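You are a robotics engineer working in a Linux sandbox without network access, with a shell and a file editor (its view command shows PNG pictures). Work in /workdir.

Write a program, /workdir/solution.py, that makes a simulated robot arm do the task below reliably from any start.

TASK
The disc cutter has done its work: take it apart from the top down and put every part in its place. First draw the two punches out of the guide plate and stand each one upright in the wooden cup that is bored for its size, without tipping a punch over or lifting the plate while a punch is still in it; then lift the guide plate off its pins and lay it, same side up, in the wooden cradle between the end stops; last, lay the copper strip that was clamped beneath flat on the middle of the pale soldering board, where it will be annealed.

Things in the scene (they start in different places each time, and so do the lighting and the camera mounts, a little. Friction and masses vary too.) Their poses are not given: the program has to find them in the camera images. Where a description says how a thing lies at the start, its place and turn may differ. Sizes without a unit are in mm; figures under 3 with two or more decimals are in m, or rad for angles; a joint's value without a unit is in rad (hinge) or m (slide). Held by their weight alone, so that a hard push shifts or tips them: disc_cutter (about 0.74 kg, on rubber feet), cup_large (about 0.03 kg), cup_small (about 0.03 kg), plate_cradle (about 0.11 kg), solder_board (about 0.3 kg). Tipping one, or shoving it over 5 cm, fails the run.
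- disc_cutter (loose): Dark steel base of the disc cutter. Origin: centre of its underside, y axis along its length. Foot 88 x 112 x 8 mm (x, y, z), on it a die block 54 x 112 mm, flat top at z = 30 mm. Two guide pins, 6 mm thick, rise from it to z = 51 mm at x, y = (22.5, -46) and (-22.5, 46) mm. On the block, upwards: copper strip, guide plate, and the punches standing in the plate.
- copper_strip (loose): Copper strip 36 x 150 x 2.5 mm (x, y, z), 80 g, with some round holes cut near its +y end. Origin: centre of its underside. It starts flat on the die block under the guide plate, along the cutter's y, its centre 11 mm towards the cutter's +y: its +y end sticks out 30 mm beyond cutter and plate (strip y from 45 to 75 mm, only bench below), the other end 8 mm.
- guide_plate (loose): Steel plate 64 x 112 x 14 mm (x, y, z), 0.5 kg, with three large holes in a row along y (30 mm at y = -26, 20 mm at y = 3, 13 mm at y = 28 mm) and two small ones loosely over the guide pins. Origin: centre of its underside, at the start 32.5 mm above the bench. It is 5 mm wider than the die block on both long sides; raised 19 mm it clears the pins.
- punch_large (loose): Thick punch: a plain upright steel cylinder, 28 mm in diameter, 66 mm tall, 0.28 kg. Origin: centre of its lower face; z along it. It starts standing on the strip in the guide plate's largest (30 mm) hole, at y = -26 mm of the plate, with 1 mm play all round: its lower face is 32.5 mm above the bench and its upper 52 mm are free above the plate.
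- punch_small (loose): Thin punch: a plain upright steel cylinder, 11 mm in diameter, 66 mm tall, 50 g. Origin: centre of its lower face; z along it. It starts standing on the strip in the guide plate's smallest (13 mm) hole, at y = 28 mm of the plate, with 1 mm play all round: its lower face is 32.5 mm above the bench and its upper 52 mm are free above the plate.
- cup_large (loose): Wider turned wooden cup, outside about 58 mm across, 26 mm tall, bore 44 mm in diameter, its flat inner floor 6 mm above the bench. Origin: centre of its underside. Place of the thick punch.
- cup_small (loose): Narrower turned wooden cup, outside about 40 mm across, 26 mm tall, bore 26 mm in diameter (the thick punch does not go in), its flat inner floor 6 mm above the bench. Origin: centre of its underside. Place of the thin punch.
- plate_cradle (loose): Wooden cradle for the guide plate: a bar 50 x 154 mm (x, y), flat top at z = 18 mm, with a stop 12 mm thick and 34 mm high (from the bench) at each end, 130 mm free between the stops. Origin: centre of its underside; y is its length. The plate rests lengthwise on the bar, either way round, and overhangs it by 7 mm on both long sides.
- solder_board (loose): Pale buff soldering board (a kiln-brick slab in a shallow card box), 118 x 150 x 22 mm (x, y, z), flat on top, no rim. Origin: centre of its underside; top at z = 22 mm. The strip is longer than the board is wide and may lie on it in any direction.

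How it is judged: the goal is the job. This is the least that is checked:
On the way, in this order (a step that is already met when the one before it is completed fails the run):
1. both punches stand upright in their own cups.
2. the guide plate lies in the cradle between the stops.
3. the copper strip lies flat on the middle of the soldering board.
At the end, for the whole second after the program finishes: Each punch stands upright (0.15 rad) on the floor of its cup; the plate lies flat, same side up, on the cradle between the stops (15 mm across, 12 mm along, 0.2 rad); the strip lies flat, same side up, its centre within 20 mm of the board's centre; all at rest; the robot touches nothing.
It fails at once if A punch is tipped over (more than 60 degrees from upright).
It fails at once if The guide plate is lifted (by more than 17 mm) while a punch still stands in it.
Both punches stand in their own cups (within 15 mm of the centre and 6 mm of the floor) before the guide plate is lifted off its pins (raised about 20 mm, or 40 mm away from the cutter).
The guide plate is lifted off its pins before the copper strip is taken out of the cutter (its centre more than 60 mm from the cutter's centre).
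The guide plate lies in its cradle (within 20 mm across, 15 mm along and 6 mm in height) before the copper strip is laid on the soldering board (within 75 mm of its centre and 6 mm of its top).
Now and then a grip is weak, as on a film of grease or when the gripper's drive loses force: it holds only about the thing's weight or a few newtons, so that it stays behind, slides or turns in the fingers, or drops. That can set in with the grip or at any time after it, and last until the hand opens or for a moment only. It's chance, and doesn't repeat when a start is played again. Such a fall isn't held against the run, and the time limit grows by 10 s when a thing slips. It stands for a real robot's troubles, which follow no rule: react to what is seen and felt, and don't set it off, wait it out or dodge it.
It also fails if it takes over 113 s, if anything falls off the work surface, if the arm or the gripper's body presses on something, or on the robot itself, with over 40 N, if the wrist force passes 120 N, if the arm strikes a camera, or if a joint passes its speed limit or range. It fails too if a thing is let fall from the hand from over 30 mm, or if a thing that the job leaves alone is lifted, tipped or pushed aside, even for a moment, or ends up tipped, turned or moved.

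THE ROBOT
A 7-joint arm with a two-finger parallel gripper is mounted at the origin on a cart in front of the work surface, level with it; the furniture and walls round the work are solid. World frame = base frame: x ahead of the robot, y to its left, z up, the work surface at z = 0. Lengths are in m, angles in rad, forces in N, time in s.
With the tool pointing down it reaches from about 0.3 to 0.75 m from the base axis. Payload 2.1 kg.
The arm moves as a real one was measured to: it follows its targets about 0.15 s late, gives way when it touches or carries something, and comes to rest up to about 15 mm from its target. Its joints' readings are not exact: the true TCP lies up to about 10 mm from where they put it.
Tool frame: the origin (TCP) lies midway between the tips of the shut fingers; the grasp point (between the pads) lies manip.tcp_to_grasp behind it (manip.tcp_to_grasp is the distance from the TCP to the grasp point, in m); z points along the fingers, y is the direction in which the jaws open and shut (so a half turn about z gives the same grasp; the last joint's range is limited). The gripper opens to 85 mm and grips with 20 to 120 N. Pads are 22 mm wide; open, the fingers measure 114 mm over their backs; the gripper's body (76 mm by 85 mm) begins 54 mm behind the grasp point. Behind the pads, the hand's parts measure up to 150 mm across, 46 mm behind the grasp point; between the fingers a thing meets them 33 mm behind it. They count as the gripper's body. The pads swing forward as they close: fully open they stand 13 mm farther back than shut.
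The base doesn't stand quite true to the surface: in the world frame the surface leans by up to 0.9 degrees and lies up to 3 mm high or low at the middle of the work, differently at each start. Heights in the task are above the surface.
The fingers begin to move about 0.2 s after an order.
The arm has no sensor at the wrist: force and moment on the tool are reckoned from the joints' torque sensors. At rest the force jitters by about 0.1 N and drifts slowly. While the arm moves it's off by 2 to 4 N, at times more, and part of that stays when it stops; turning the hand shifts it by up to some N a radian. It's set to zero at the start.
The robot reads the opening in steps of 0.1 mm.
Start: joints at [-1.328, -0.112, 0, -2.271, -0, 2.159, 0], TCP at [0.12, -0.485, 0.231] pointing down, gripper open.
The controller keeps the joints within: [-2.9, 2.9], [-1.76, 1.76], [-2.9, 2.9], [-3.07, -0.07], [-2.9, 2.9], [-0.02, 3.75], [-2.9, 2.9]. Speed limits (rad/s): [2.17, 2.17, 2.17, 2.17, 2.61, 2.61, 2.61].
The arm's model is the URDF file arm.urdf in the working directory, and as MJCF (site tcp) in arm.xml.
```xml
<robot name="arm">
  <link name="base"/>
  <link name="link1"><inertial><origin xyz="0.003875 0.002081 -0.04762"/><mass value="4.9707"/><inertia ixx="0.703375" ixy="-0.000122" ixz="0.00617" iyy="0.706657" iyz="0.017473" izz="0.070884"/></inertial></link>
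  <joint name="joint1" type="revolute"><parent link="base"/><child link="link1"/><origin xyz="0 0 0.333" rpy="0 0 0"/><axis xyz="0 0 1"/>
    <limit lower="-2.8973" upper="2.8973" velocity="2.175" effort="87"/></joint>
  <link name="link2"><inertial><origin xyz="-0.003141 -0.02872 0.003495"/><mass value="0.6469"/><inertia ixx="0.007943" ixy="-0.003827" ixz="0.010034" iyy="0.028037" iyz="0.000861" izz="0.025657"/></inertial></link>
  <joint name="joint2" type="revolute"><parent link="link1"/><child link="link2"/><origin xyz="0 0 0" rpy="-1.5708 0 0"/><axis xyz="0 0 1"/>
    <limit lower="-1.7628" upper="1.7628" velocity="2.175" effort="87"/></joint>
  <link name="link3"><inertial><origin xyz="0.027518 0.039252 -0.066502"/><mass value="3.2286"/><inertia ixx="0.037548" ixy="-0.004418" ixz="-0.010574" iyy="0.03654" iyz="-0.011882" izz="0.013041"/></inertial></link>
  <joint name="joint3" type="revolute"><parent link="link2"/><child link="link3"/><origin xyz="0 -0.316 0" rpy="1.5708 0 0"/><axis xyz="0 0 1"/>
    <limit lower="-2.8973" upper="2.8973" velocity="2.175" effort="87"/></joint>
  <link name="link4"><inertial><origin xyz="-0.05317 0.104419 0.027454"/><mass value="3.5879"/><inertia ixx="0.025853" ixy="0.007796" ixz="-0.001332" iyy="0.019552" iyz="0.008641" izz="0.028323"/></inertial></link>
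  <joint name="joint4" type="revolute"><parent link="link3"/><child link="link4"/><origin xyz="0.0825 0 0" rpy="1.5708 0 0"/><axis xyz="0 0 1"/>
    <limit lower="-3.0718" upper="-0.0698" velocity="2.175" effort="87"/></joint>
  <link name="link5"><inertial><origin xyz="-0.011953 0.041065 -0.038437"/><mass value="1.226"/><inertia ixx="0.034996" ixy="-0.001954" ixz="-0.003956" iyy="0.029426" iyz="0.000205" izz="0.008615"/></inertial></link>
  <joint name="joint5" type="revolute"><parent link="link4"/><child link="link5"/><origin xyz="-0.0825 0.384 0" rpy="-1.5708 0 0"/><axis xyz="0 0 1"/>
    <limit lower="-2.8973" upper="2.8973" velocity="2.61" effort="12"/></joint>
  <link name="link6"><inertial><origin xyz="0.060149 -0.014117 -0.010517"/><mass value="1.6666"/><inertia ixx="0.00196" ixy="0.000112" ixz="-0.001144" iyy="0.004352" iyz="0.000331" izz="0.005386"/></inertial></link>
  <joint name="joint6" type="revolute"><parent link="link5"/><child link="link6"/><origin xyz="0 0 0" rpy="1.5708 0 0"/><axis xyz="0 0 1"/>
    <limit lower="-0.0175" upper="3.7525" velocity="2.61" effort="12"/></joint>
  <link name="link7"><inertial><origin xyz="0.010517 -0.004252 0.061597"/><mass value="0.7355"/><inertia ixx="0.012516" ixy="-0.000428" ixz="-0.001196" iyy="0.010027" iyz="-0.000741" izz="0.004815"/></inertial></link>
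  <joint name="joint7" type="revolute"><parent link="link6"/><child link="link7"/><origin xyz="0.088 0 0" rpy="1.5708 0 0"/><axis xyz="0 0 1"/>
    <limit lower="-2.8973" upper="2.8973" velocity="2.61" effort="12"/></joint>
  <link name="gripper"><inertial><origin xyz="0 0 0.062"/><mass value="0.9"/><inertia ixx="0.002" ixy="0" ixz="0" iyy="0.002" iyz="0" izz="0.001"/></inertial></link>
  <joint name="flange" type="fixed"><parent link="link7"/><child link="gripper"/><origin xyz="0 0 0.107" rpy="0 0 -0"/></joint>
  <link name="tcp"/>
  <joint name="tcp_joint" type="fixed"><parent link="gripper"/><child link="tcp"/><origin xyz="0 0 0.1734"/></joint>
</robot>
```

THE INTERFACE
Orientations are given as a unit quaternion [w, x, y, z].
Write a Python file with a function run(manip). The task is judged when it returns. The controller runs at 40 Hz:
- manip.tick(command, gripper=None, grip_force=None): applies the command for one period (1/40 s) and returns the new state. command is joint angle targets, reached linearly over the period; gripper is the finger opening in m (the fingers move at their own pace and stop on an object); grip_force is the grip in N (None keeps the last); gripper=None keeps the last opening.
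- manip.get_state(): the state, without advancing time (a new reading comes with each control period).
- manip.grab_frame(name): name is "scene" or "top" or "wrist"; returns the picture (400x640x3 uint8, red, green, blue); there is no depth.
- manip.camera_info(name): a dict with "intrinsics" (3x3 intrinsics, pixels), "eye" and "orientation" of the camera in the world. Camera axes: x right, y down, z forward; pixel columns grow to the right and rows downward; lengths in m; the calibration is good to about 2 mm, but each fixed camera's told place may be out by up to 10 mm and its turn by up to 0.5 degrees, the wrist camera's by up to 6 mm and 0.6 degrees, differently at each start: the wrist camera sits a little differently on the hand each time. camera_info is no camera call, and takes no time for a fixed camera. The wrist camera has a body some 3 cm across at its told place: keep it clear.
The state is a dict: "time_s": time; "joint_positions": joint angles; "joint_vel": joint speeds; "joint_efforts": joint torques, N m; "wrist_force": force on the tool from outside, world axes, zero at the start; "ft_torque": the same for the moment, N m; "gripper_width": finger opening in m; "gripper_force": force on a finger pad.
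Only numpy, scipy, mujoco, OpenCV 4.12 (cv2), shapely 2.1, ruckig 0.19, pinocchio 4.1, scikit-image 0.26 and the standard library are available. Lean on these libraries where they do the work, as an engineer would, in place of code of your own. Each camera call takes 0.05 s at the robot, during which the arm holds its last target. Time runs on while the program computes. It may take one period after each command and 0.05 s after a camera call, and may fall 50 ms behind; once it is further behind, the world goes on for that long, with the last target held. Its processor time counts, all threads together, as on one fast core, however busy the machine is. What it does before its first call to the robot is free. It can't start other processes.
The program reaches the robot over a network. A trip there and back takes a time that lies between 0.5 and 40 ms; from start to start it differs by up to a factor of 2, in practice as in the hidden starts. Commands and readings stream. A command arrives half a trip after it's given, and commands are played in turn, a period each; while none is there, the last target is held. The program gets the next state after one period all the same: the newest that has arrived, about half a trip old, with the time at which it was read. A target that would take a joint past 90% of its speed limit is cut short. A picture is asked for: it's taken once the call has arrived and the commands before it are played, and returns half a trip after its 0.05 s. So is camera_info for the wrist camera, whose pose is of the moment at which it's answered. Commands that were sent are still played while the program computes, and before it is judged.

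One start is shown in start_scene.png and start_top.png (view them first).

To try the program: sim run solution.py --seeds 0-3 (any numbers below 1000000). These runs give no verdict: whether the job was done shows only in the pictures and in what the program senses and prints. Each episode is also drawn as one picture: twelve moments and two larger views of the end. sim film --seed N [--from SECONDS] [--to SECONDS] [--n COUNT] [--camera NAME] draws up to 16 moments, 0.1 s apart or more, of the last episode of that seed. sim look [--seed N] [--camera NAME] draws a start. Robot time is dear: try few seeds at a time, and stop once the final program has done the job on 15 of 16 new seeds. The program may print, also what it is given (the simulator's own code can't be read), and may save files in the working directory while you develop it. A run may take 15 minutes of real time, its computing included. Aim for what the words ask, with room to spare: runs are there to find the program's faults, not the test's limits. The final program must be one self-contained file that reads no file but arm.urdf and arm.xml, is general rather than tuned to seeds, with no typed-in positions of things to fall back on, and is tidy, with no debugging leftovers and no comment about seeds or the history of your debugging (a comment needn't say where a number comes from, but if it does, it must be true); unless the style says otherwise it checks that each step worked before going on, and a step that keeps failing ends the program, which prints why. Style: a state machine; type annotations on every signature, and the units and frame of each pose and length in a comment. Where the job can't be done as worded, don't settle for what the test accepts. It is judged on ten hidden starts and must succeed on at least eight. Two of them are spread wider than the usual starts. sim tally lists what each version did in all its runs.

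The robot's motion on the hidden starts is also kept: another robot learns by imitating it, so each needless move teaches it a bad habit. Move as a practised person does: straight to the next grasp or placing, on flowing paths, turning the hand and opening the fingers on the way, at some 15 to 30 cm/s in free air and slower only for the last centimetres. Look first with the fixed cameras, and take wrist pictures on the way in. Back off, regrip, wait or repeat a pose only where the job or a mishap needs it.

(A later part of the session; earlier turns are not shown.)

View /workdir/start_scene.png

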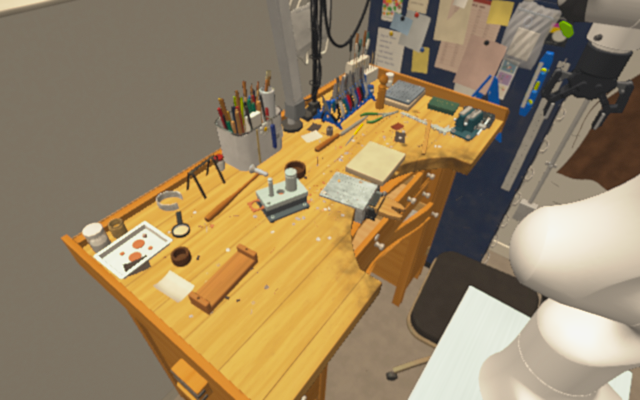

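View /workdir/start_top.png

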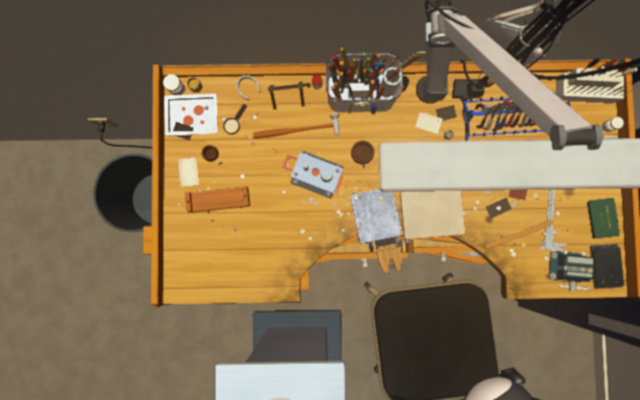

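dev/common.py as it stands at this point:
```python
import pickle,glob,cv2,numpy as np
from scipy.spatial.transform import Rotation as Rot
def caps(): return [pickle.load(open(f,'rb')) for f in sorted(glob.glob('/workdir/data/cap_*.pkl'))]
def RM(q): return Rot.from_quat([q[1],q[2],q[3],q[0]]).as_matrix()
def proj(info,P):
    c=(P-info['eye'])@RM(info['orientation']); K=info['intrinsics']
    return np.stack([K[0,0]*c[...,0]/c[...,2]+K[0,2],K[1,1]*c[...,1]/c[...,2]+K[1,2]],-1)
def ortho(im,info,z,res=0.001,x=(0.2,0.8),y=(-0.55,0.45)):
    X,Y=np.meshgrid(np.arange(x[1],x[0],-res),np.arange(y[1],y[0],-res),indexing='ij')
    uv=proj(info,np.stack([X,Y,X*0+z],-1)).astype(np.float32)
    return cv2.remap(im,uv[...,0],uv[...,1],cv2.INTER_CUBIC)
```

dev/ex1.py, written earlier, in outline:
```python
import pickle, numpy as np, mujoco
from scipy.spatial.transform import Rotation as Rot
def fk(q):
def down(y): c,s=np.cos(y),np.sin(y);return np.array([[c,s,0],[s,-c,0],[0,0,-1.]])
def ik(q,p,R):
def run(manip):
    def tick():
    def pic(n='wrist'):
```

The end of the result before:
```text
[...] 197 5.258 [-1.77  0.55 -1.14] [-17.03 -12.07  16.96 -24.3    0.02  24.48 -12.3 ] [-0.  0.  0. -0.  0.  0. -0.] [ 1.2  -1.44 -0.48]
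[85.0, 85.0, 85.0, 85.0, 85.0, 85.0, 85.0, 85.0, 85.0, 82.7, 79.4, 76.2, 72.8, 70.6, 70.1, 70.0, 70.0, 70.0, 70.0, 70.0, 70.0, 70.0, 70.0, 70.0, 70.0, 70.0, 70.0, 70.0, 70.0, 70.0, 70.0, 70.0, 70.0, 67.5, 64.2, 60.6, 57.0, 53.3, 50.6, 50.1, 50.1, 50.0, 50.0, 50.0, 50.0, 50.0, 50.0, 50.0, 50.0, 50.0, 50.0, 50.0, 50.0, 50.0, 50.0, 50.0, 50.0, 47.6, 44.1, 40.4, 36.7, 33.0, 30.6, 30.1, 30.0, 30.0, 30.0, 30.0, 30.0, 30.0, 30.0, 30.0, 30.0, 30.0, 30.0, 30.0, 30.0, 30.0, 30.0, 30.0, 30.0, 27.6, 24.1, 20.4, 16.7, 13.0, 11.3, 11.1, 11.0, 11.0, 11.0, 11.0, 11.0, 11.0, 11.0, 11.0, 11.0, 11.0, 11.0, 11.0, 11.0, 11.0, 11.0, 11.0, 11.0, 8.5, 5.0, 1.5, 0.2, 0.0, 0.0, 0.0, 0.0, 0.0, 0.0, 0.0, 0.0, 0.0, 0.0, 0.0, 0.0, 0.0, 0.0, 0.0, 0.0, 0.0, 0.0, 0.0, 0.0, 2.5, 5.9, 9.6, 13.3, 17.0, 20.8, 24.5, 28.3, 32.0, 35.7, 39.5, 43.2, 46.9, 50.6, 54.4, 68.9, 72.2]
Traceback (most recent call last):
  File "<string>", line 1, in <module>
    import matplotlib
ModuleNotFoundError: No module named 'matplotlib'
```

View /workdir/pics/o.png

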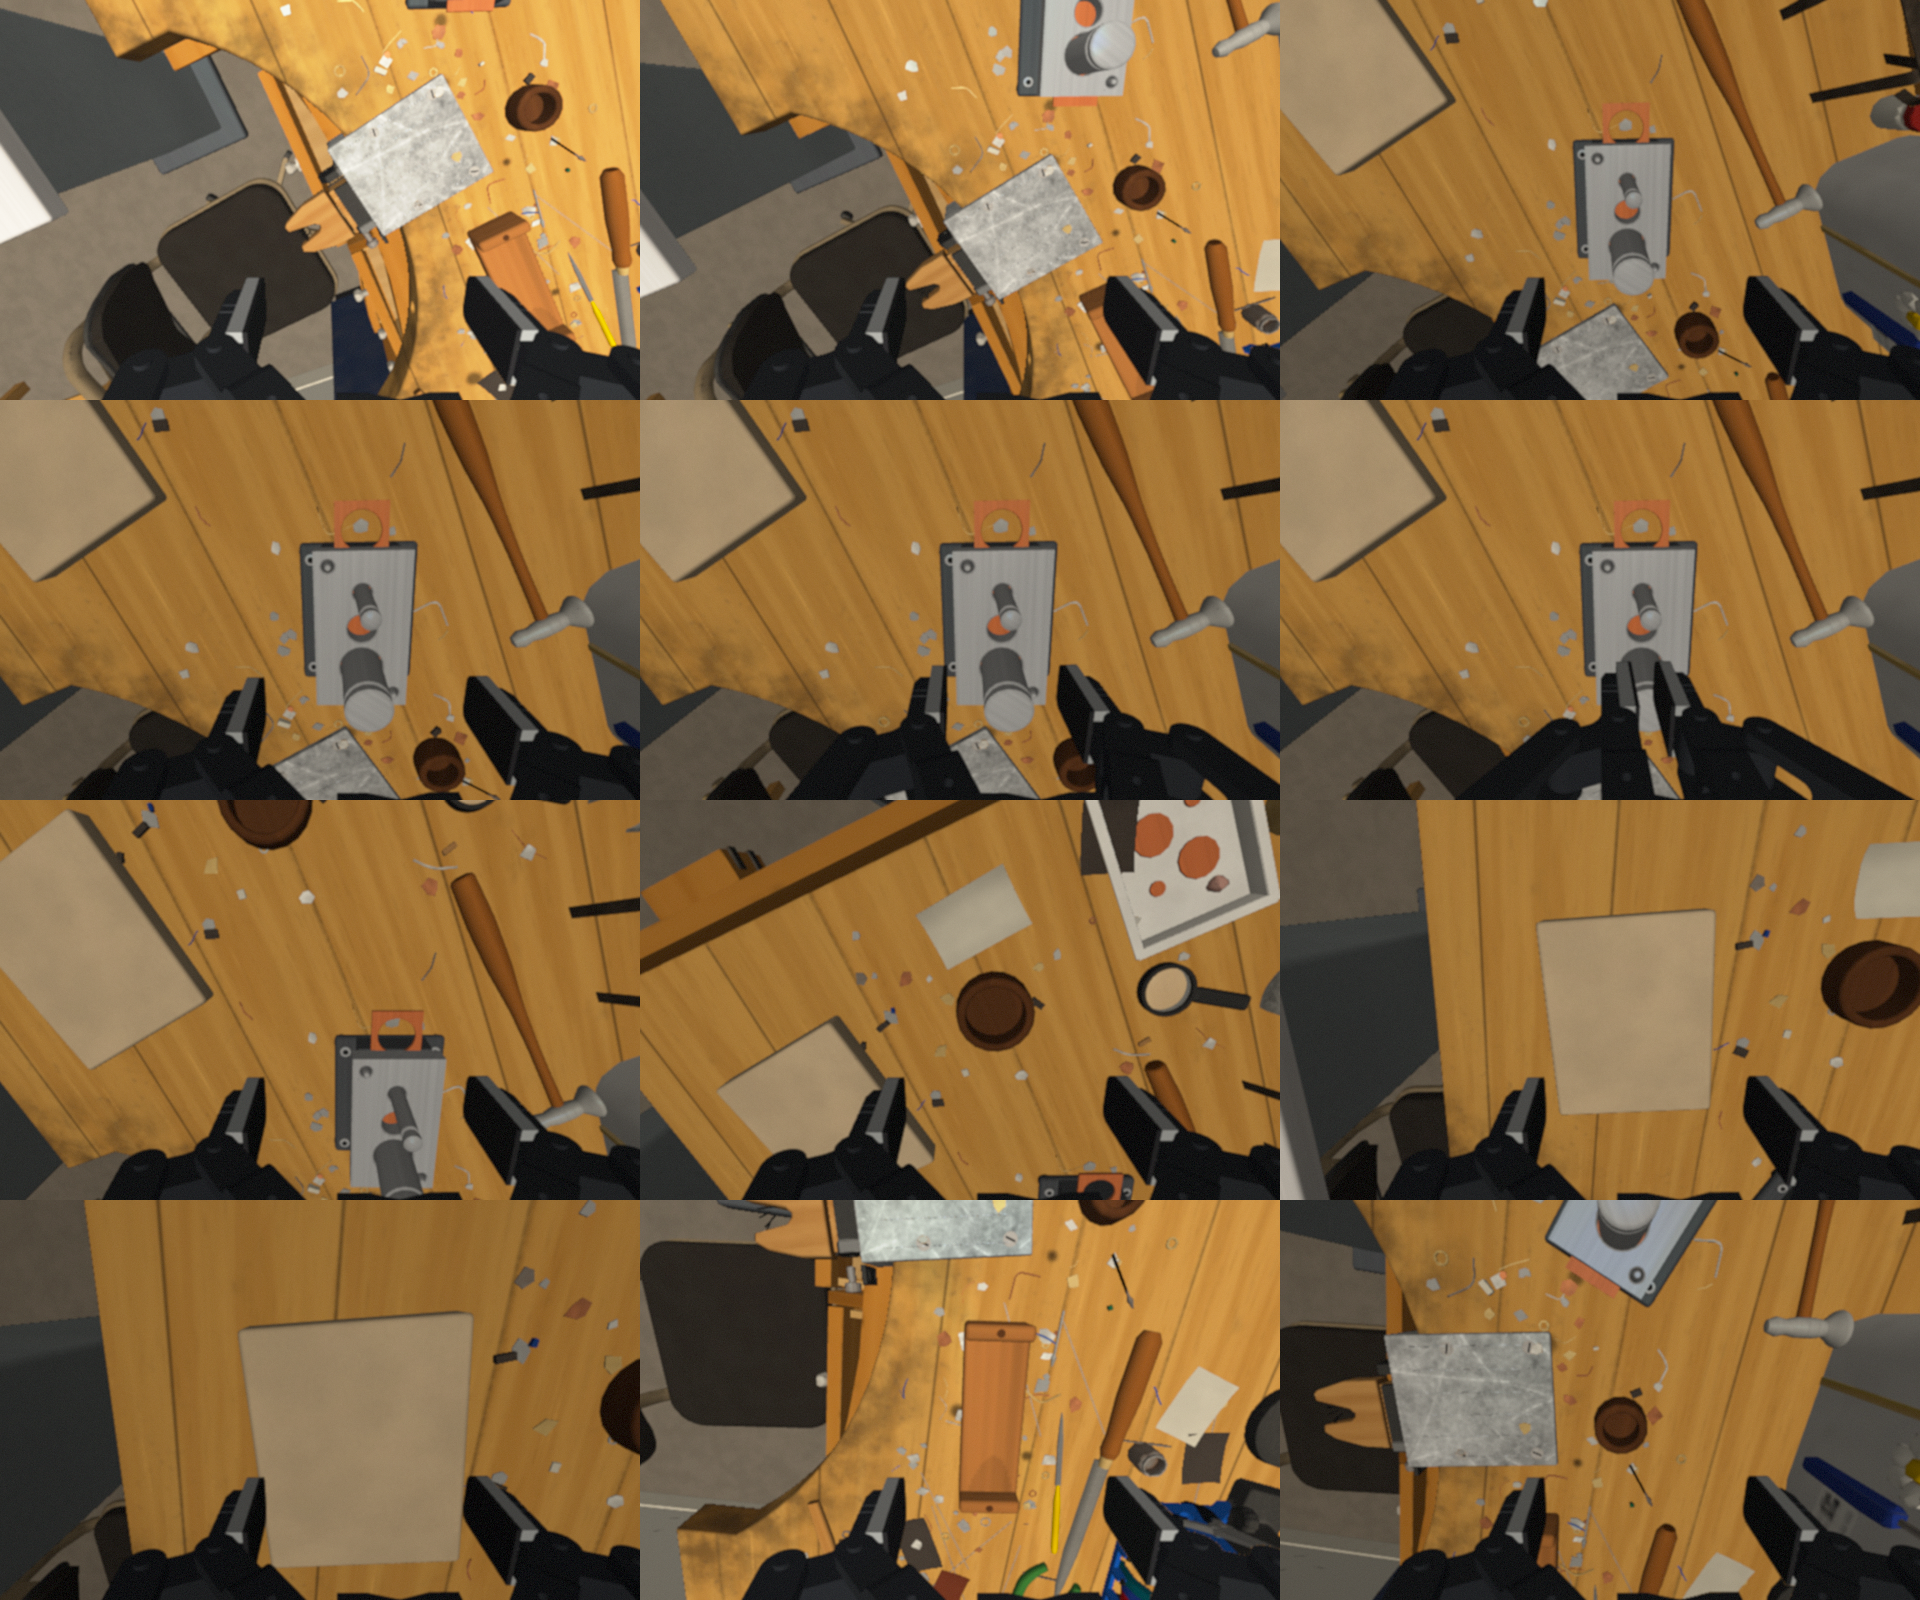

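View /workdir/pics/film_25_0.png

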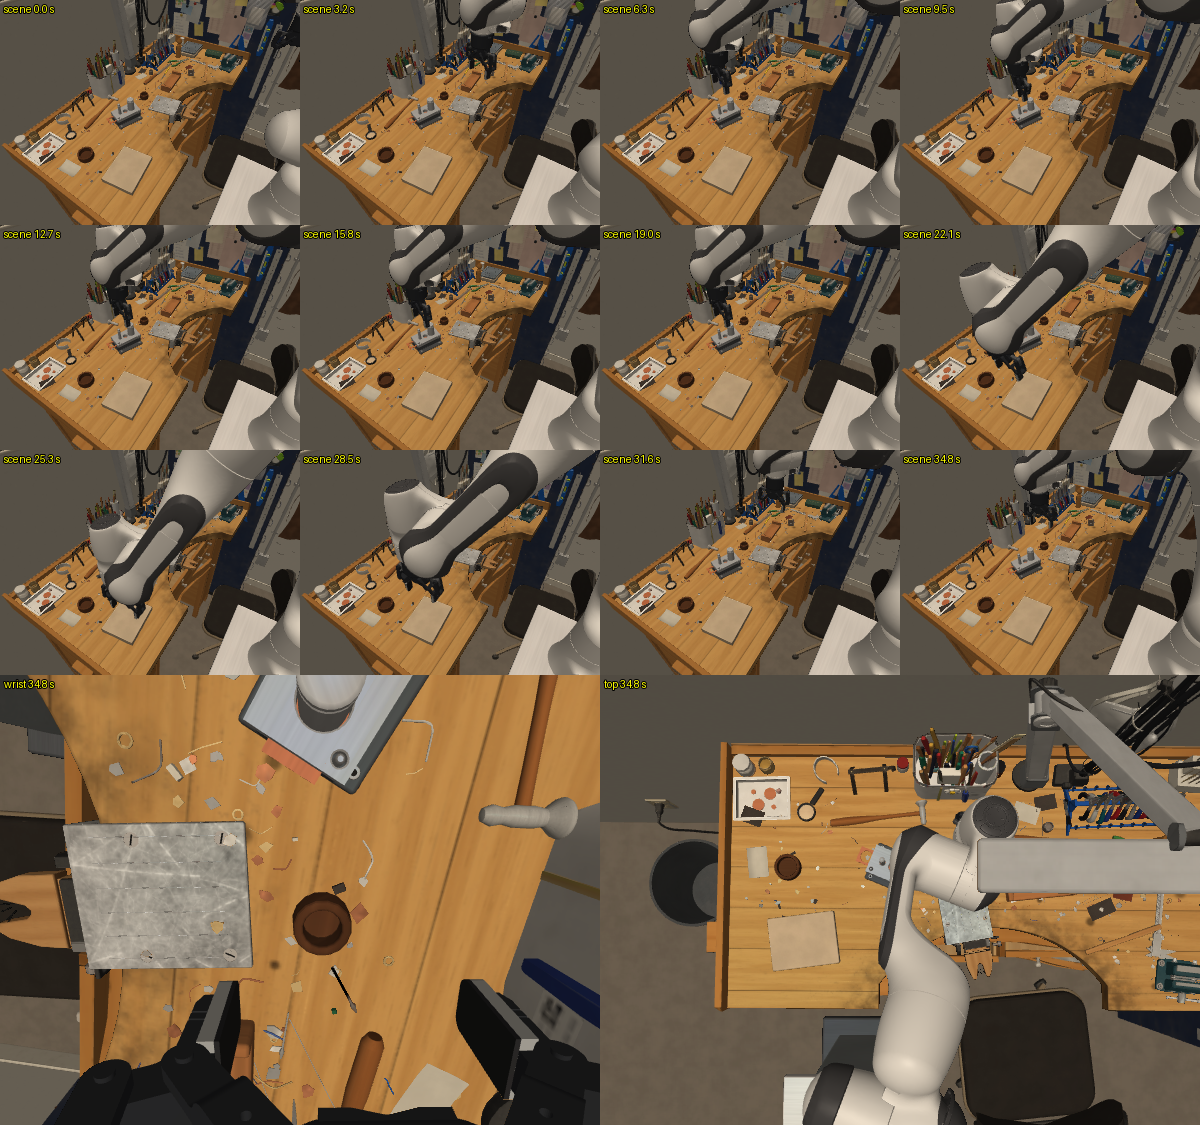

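```bash
cd /workdir; cat > dev/id.py <<'E'
from common import *
import sys;sys.path.insert(0,'dev')
from ex1 import fk,m,d
import mujoco
from scipy.optimize import least_squares
from scipy.signal import savgol_filter
np.set_printoptions(precision=3,suppress=True,linewidth=200)
L,P=pickle.load(open('data/ex1.pkl','rb'))
t=np.array([l[3]['time_s'] for l in L]);q=np.array([l[3]['joint_positions'] for l in L]);qc=np.array([l[0] for l in L]);v=np.array([l[3]['joint_vel'] for l in L]);tau=np.array([l[3]['joint_efforts'] for l in L])
tt=np.arange(t[0],t[-1],0.025)
f=lambda A,T=tt:np.stack([np.interp(T,t,A[:,j]) for j in range(7)],1)
from scipy.interpolate import CubicSpline
Q=CubicSpline(t,q)(tt);V=savgol_filter(Q,5,3,deriv=1,delta=.025,axis=0);A=savgol_filter(Q,7,3,deriv=2,delta=.025,axis=0)
ok=np.ones(len(tt),bool)
for i,a,im,b in P: ok&=~((tt>a['time_s']-.05)&(tt<b['time_s']+.15))
Js=[];Mq=[];G=[]
for i in range(len(tt)):
    fk(Q[i]);J=np.zeros((6,7));mujoco.mj_jacSite(m,d,J[:3],J[3:],0);Js.append(J)
    d.qvel[:]=0;d.qacc[:]=0;mujoco.mj_inverse(m,d);g=d.qfrc_inverse.copy();G.append(g)
    d.qvel[:]=V[i];d.qacc[:]=A[i];mujoco.mj_inverse(m,d);Mq.append(d.qfrc_inverse-g)
Js=np.array(Js);Mq=np.array(Mq);G=np.array(G)
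Rz=np.array([fk(x)[1][:,2] for x in Q])
mask=(abs(V)>0.012)&ok[:,None]
print(mask.sum(0))
def res(p,Kq=np.array([40,30,50,25,35,25,10.])):
    dl,off,kx,kr,dx,dr=p[:6];Dq=p[6:13];fr=p[13:20];b=p[20:27]
    J=Js.copy();J[:,:3]+=np.cross(Js[:,3:].transpose(0,2,1),-off*Rz[:,None]).transpose(0,2,1)
    E=f(qc,tt-dl)-Q
    w=np.einsum('nij,nj->ni',J,E)*np.r_[[kx]*3,[kr]*3]-np.einsum('nij,nj->ni',J,V)*np.r_[[dx]*3,[dr]*3]
    T=Kq*E-Dq*V+np.einsum('nij,ni->nj',J,w)-fr*np.sign(V)-Mq+b
    return T
r=least_squares(lambda p:res(p)[mask],np.r_[.03,.17,400,15,37,2,[4,6,5,5,3,2,1],[.5]*7,[0]*7],x_scale='jac')
print(r.x[:6],r.x[6:13],r.x[13:20],r.x[20:],sep='\n');T=res(r.x);print([T[mask[:,j],j].std().round(3) for j in range(7) if mask[:,j].any()])
st=(abs(V)<0.002)&ok[:,None];T2=T+r.x[13:20]*np.sign(V)
print([np.percentile(T2[st[:,j],j],[1,99]) for j in range(7)])
print((f(tau)-G-Mq)[ok][::60])
E
python dev/id.py
```

```text
[312 347 153 385   0 267 345]
[  0.093   0.172 746.455  12.488  34.623   1.789]
[   5.334    6.474    5.384    5.982 -218.54     2.03     1.063]
[   1.108    1.509    0.7      0.731 -547.579    0.815    0.34 ]
[ 0.185  1.207  0.237 -0.796 75.43  -0.386  0.039]
[np.float64(0.186), np.float64(0.159), np.float64(0.106), np.float64(0.065), np.float64(0.041), np.float64(0.022)]
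[array([-1.211,  1.199]), array([-1.742,  1.648]), array([-0.771,  0.674]), array([-0.775,  0.833]), array([75.114, 75.846]), array([-0.877,  0.844]), array([-0.34 ,  0.333])]
[[ 0.207 -0.096  0.161  0.146  0.077  0.044  0.046]
 [ 0.142 -0.035 -1.556  0.864  0.074  0.545  0.411]
 [ 2.442  0.434  1.462  1.127  0.606  0.569  0.322]
 [ 1.22   0.001 -0.181  1.16   0.242 -0.757  0.323]
 [ 0.38  -1.671 -1.021  1.173  0.039  1.185  0.351]
 [ 0.838 -1.283 -0.54   0.759  0.148  0.991  0.336]
 [ 0.998 -0.734 -0.402  1.273  0.164  0.835  0.365]
 [ 2.105 -0.688  0.837 -0.789  0.438  0.303  0.337]
 [-0.797 -3.032 -1.263  1.375 -0.127  0.78   0.208]
 [ 3.181 -2.273  3.157  0.267  0.72   1.038  0.263]
 [ 2.177 -0.509  0.889 -0.306  0.306 -0.333  0.084]
 [ 0.632 -2.488 -0.835  0.003 -0.22   1.077 -0.334]
 [-0.069  0.554 -1.553  0.118 -0.318  1.432 -0.328]
 [ 0.81  -3.28  -0.615  1.988 -0.27   1.09  -0.384]
 [-0.174 -1.891 -1.41   0.569 -0.245 -0.628 -0.324]
 [-2.487 -0.467 -1.404  2.856 -0.29   0.093 -0.297]
 [-1.723  0.805  0.229  1.435 -0.077 -0.434 -0.343]
 [ 0.355 -2.547 -0.415  0.587  0.121  1.704  0.361]]
```

```bash
cd /workdir; cat > dev/f.py <<'E'
from common import *
D=caps()
rows=[]
for k in (0,6,8,17,20,22):
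  row=[]
  for c in('top','scene'):
    o=ortho(D[k][c],D[k][c+'_info'],0.02,res=0.0025,x=(0.28,0.76),y=(-0.62,0.32)).astype(np.float32)+8
    r,g,b=o.transpose(2,0,1);m=(b/r<.55)&(r>100)&(g/r>.55)
    w=np.median(o[m],0);print(k,c,w)
    n=np.log(o/w);l=n[...,0];a=n[...,1]-l;bb=n[...,2]-l
    row.append(np.vstack([(o-8)[...,::-1],np.dstack([128+bb*120,128+a*400,128+l*130])]).clip(0,255))
  rows.append(np.hstack(row))
cv2.imwrite('pics/o.png',cv2.resize(np.vstack([np.hstack(rows[i:i+2]) for i in (0,2,4)]).astype(np.uint8),None,fx=1.3,fy=1.3))
L,P=pickle.load(open('data/ex1.pkl','rb'))
cv2.imwrite('pics/o2.png',np.vstack([np.hstack([cv2.resize(P[j][2][y:y+220,x:x+160],None,fx=4,fy=4,interpolation=cv2.INTER_CUBIC) for j,x,y in ((5,280,95),(26,280,105),(22,280,100))])])[...,::-1])
E
python dev/f.py
```

View /workdir/pics/o.png

View /workdir/pics/o2.png

```text
0 top [217. 162.  65.]
0 scene [243. 198.  90.]
6 top [197. 142.  71.]
6 scene [233. 182.  99.]
8 top [209. 154.  77.]
8 scene [226. 180.  98.]
17 top [193. 142.  70.]
17 scene [233. 185.  92.]
20 top [204. 137.  58.]
20 scene [243. 190.  95.]
22 top [235. 165.  64.]
22 scene [229. 164.  78.]
```

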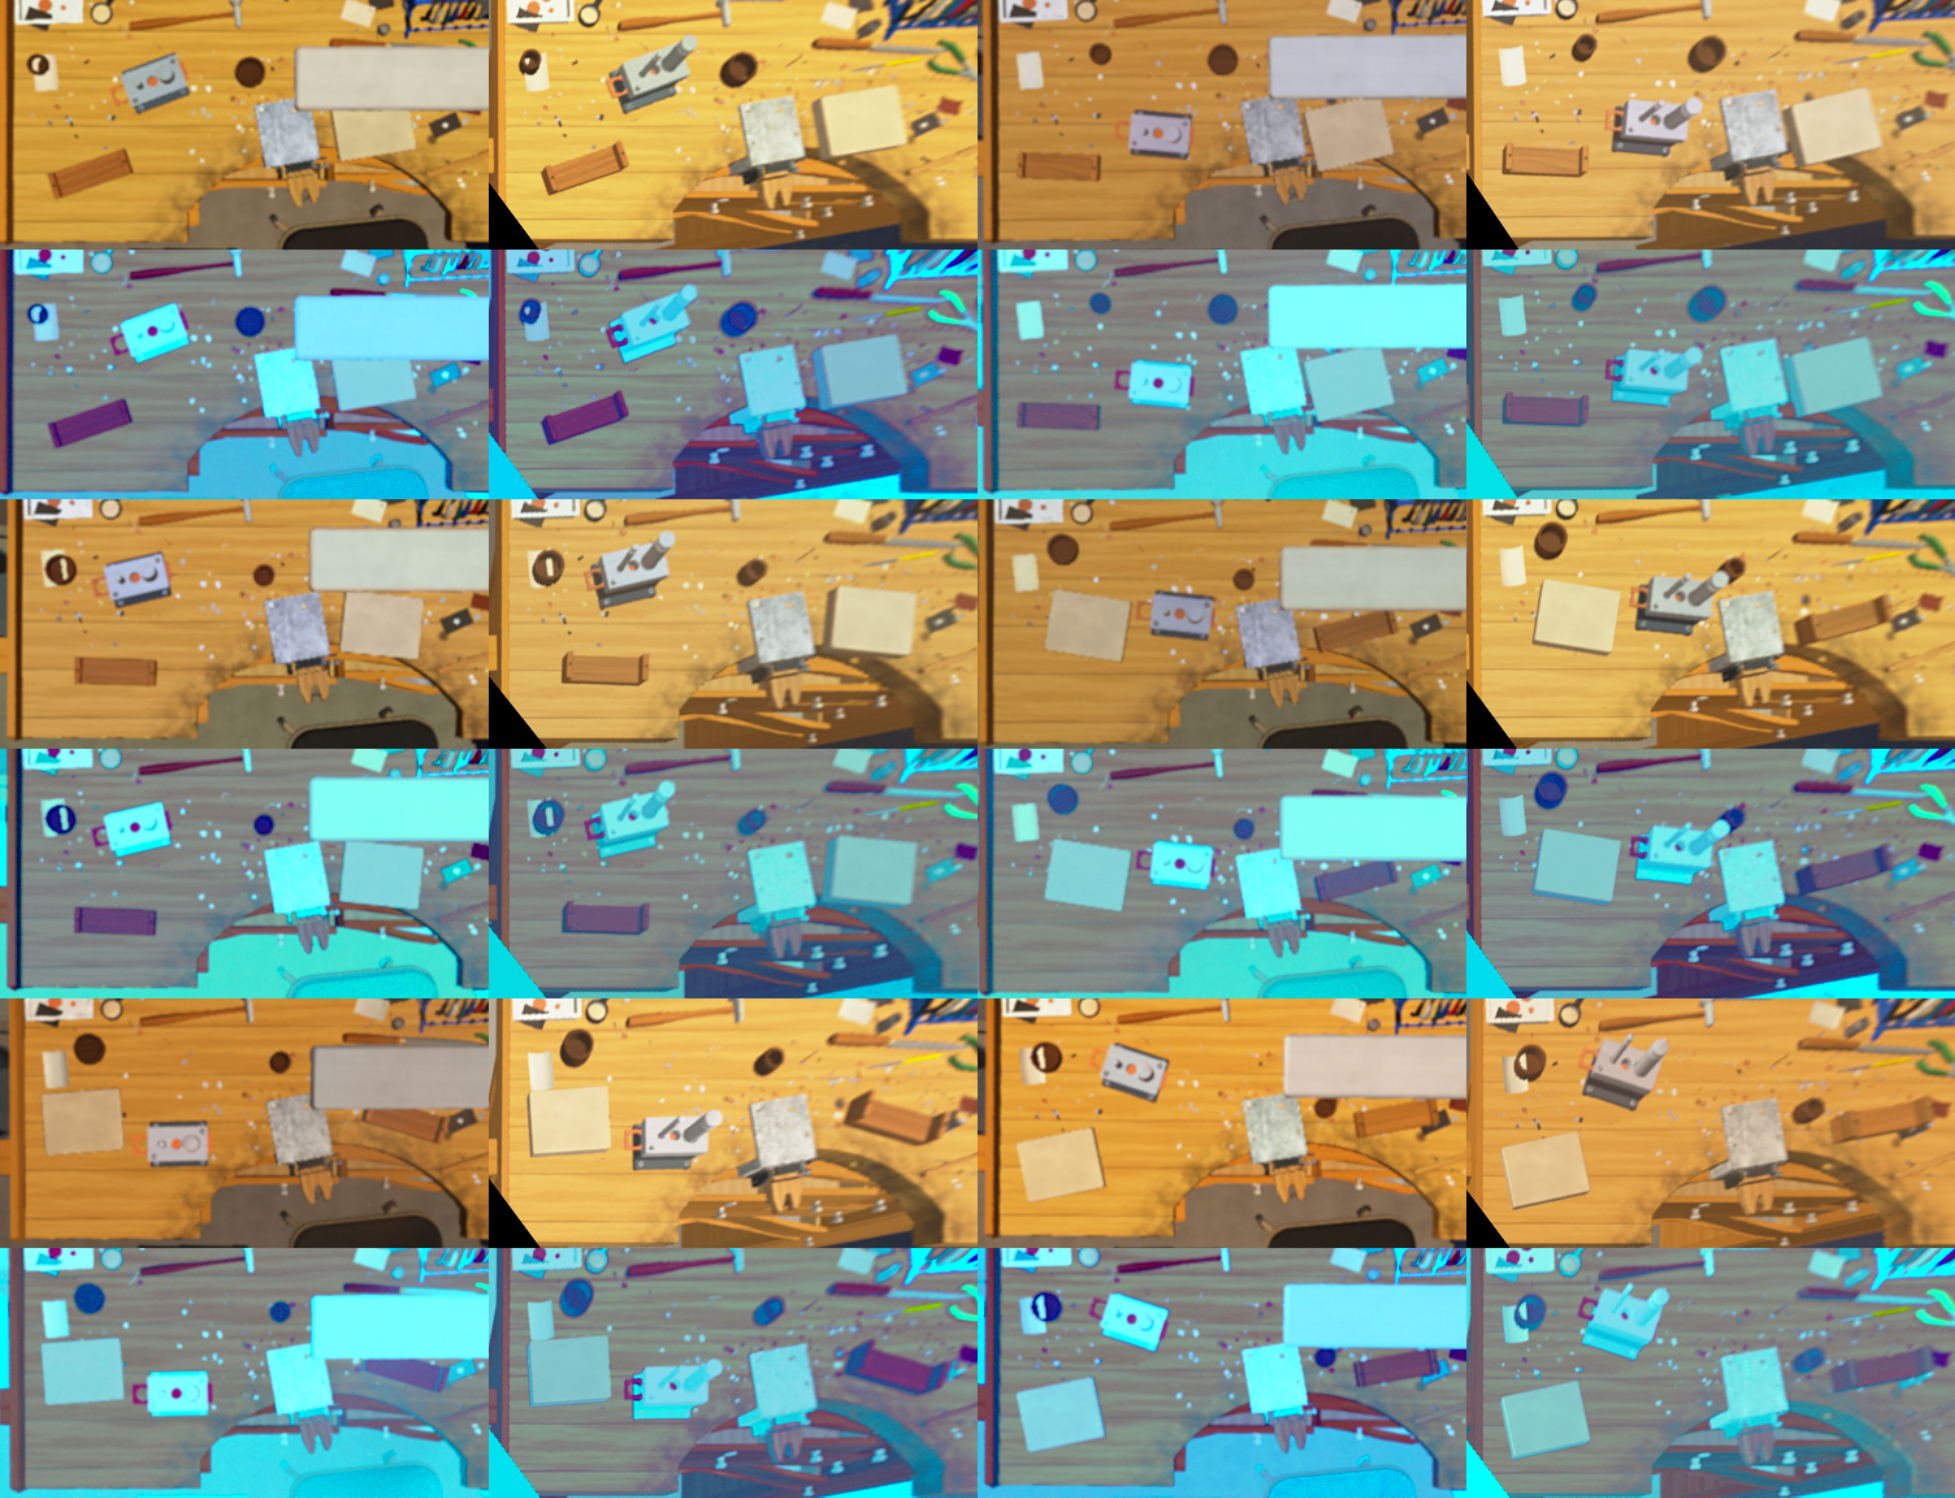

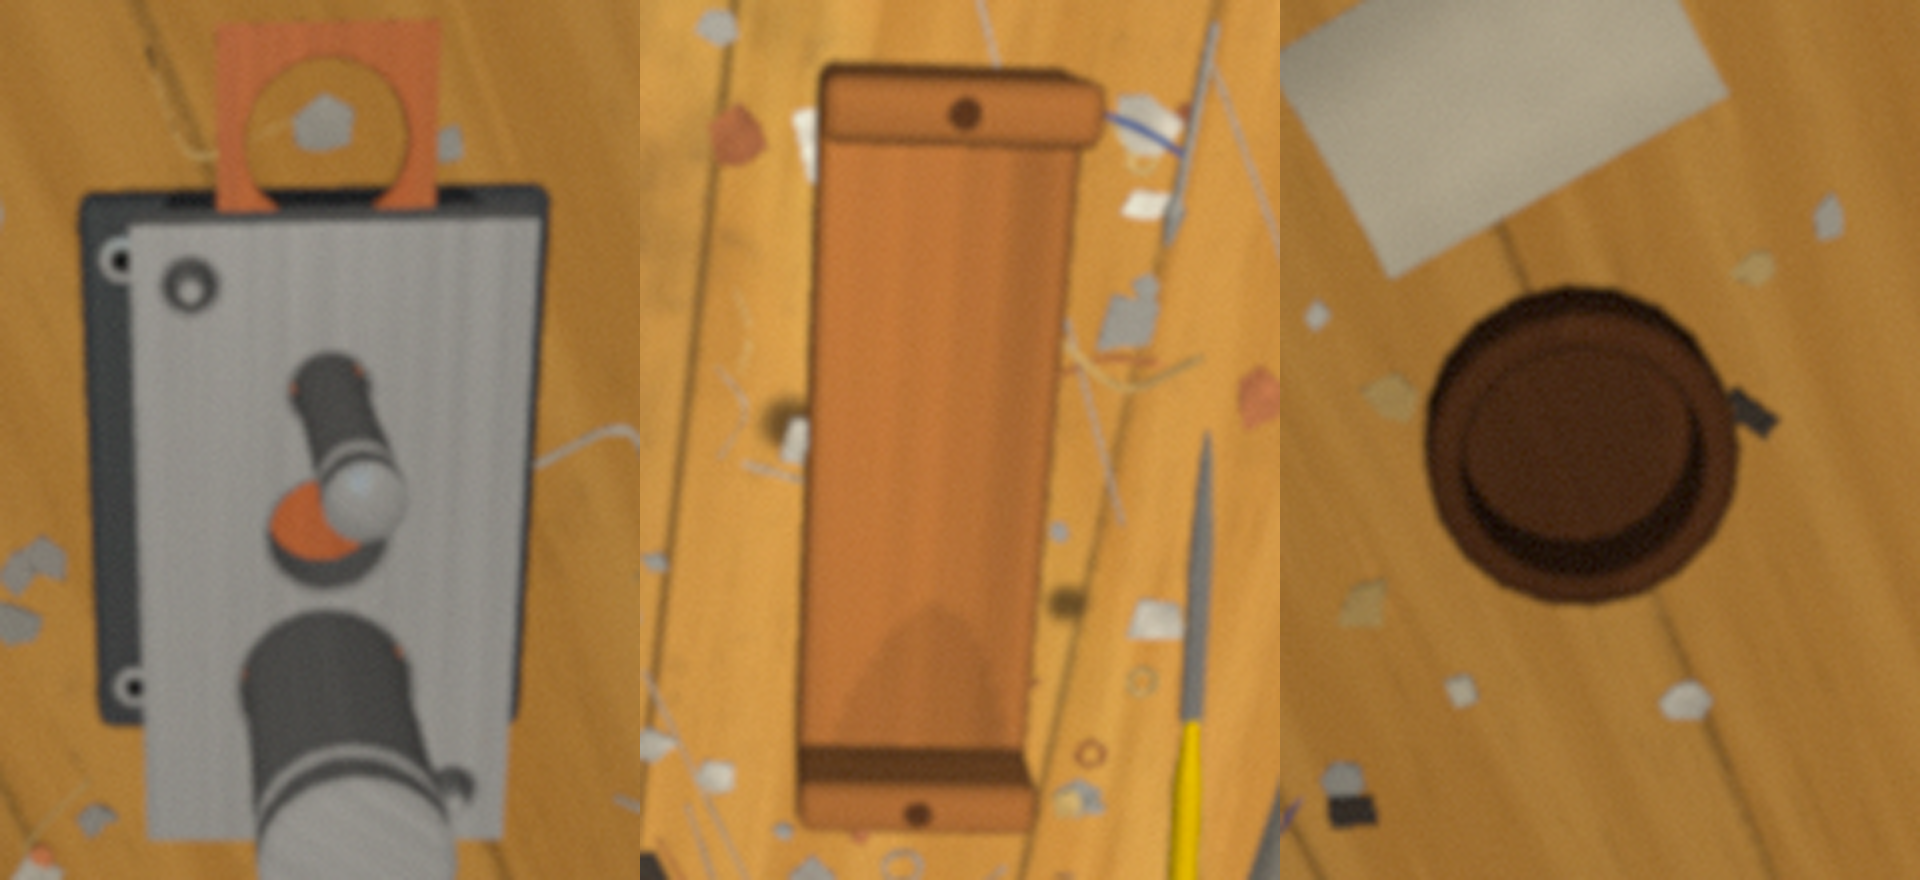

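```bash
cd /workdir; cat > dev/fake.py <<'E'
"""Own model of the arm, for tuning without robot time."""
import numpy as np, mujoco, pickle, sys
class Fake:
    tcp_to_grasp=0.0187
    def __init__(s,p=None,fs=1.0,delay=0.093,lp=0.0,bias=(0,-1.2,0,.8,0,.3,0),fr=(1.1,1.5,.7,.75,.7,.82,.34),D=(4,6,5,5,3,2,1),kr=15,dx=37,dr=2):
        s.m=mujoco.MjModel.from_xml_path('/workdir/arm.xml');s.m.opt.timestep=0.0025;s.m.opt.gravity[:]=0
        s.m.dof_frictionloss[:]=np.array(fr)*fs;s.m.dof_solimp[:,:2]=0.9999;s.m.dof_solref[:,0]=0.005;s.m.dof_damping[:]=D;s.d=mujoco.MjData(s.m)
        s.d.qpos[:]=[-1.328,-.112,0,-2.271,0,2.159,0];s.ts=[0];s.cs=[s.d.qpos.copy()];s.delay=delay;s.lp=lp;s.f=s.d.qpos.copy();s.F=np.zeros(3);s.bias=-np.array(bias);s.kr=kr;s.dx=dx;s.dr=dr;s.floor=-1
        mujoco.mj_forward(s.m,s.d)
    def get_state(s): return dict(time_s=s.d.time,joint_positions=s.d.qpos.copy(),joint_vel=s.d.qvel.copy(),wrist_force=np.zeros(3),gripper_width=.085,gripper_force=0)
    def adv(s,n):
        J=np.zeros((6,7));Kq=np.array([40,30,50,25,35,25,10.])
        T=np.array(s.ts[-12:]);C=np.array(s.cs[-12:])
        for i in range(n):
            t=s.d.time-s.delay;k=np.clip(np.searchsorted(T,t),1,len(T)-1) if len(T)>1 else 0
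            c=C[k] if len(T)==1 else C[k]+(C[k-1]-C[k])*np.clip((T[k]-t)/0.025,0,1)
            s.f+=(c-s.f)*0.0025/(s.lp+0.0025)
            mujoco.mj_jacSite(s.m,s.d,J[:3],J[3:],0);e=s.f-s.d.qpos
            w=np.r_[[750]*3,[s.kr]*3]*(J@e)-np.r_[[s.dx]*3,[s.dr]*3]*(J@s.d.qvel);w[:3]+=s.F
            s.d.qfrc_applied[:]=Kq*e+J.T@w+s.bias;mujoco.mj_step(s.m,s.d)
    def tick(s,q,gripper=None,grip_force=None):
        s.ts.append(s.d.time+.025);s.cs.append(np.array(q));s.adv(10);return s.get_state()
    def grab_frame(s,n): s.adv(32);return np.zeros((400,640,3),np.uint8)
if __name__=='__main__':
    from scipy.optimize import least_squares
    np.set_printoptions(precision=3,suppress=True,linewidth=200)
    L,P=pickle.load(open('data/ex1.pkl','rb'));q=np.array([l[3]['joint_positions'] for l in L]);t=[l[3]['time_s'] for l in L]
    def sim(p):
        f=Fake(delay=p[0],lp=abs(p[1]),fr=np.r_[p[2:6],.7,p[6:8]],bias=-np.r_[p[8:12],0,p[12],0],D=np.r_[p[13:17],3,p[17:19]],kr=p[19],dx=p[20],dr=p[21]);o=[]
        for l,tt in zip(L,t):
            n=int(round((tt-.025-f.d.time)/.0025))
            if n>0:f.adv(n)
            o.append(f.tick(l[0])['joint_positions'])
        return (np.array(o)-q).ravel()*1e3
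    p0=np.r_[.07,.02,1.1,1.5,.7,.75,.82,.34,.01,1.2,.01,-.8,-.3,4,6,5,5,2,1,15,37,2]
    r=least_squares(sim,p0,diff_step=.02,x_scale=abs(p0)+.05,max_nfev=10,loss='soft_l1');print(r.x,r.fun.reshape(-1,7).std(0))
E
time python dev/fake.py
```

```text
[ 0.105  0.002  0.903  1.514  0.975  0.332  0.969  0.25   0.007  0.902  0.031 -0.967 -0.699  5.342  7.042  5.906  2.265  3.288  0.411  7.759 30.548  1.962] [1.783 2.926 1.294 3.004 2.561 4.009 4.058]

real	2m8.450s
user	2m11.248s
sys	0m0.112s
```

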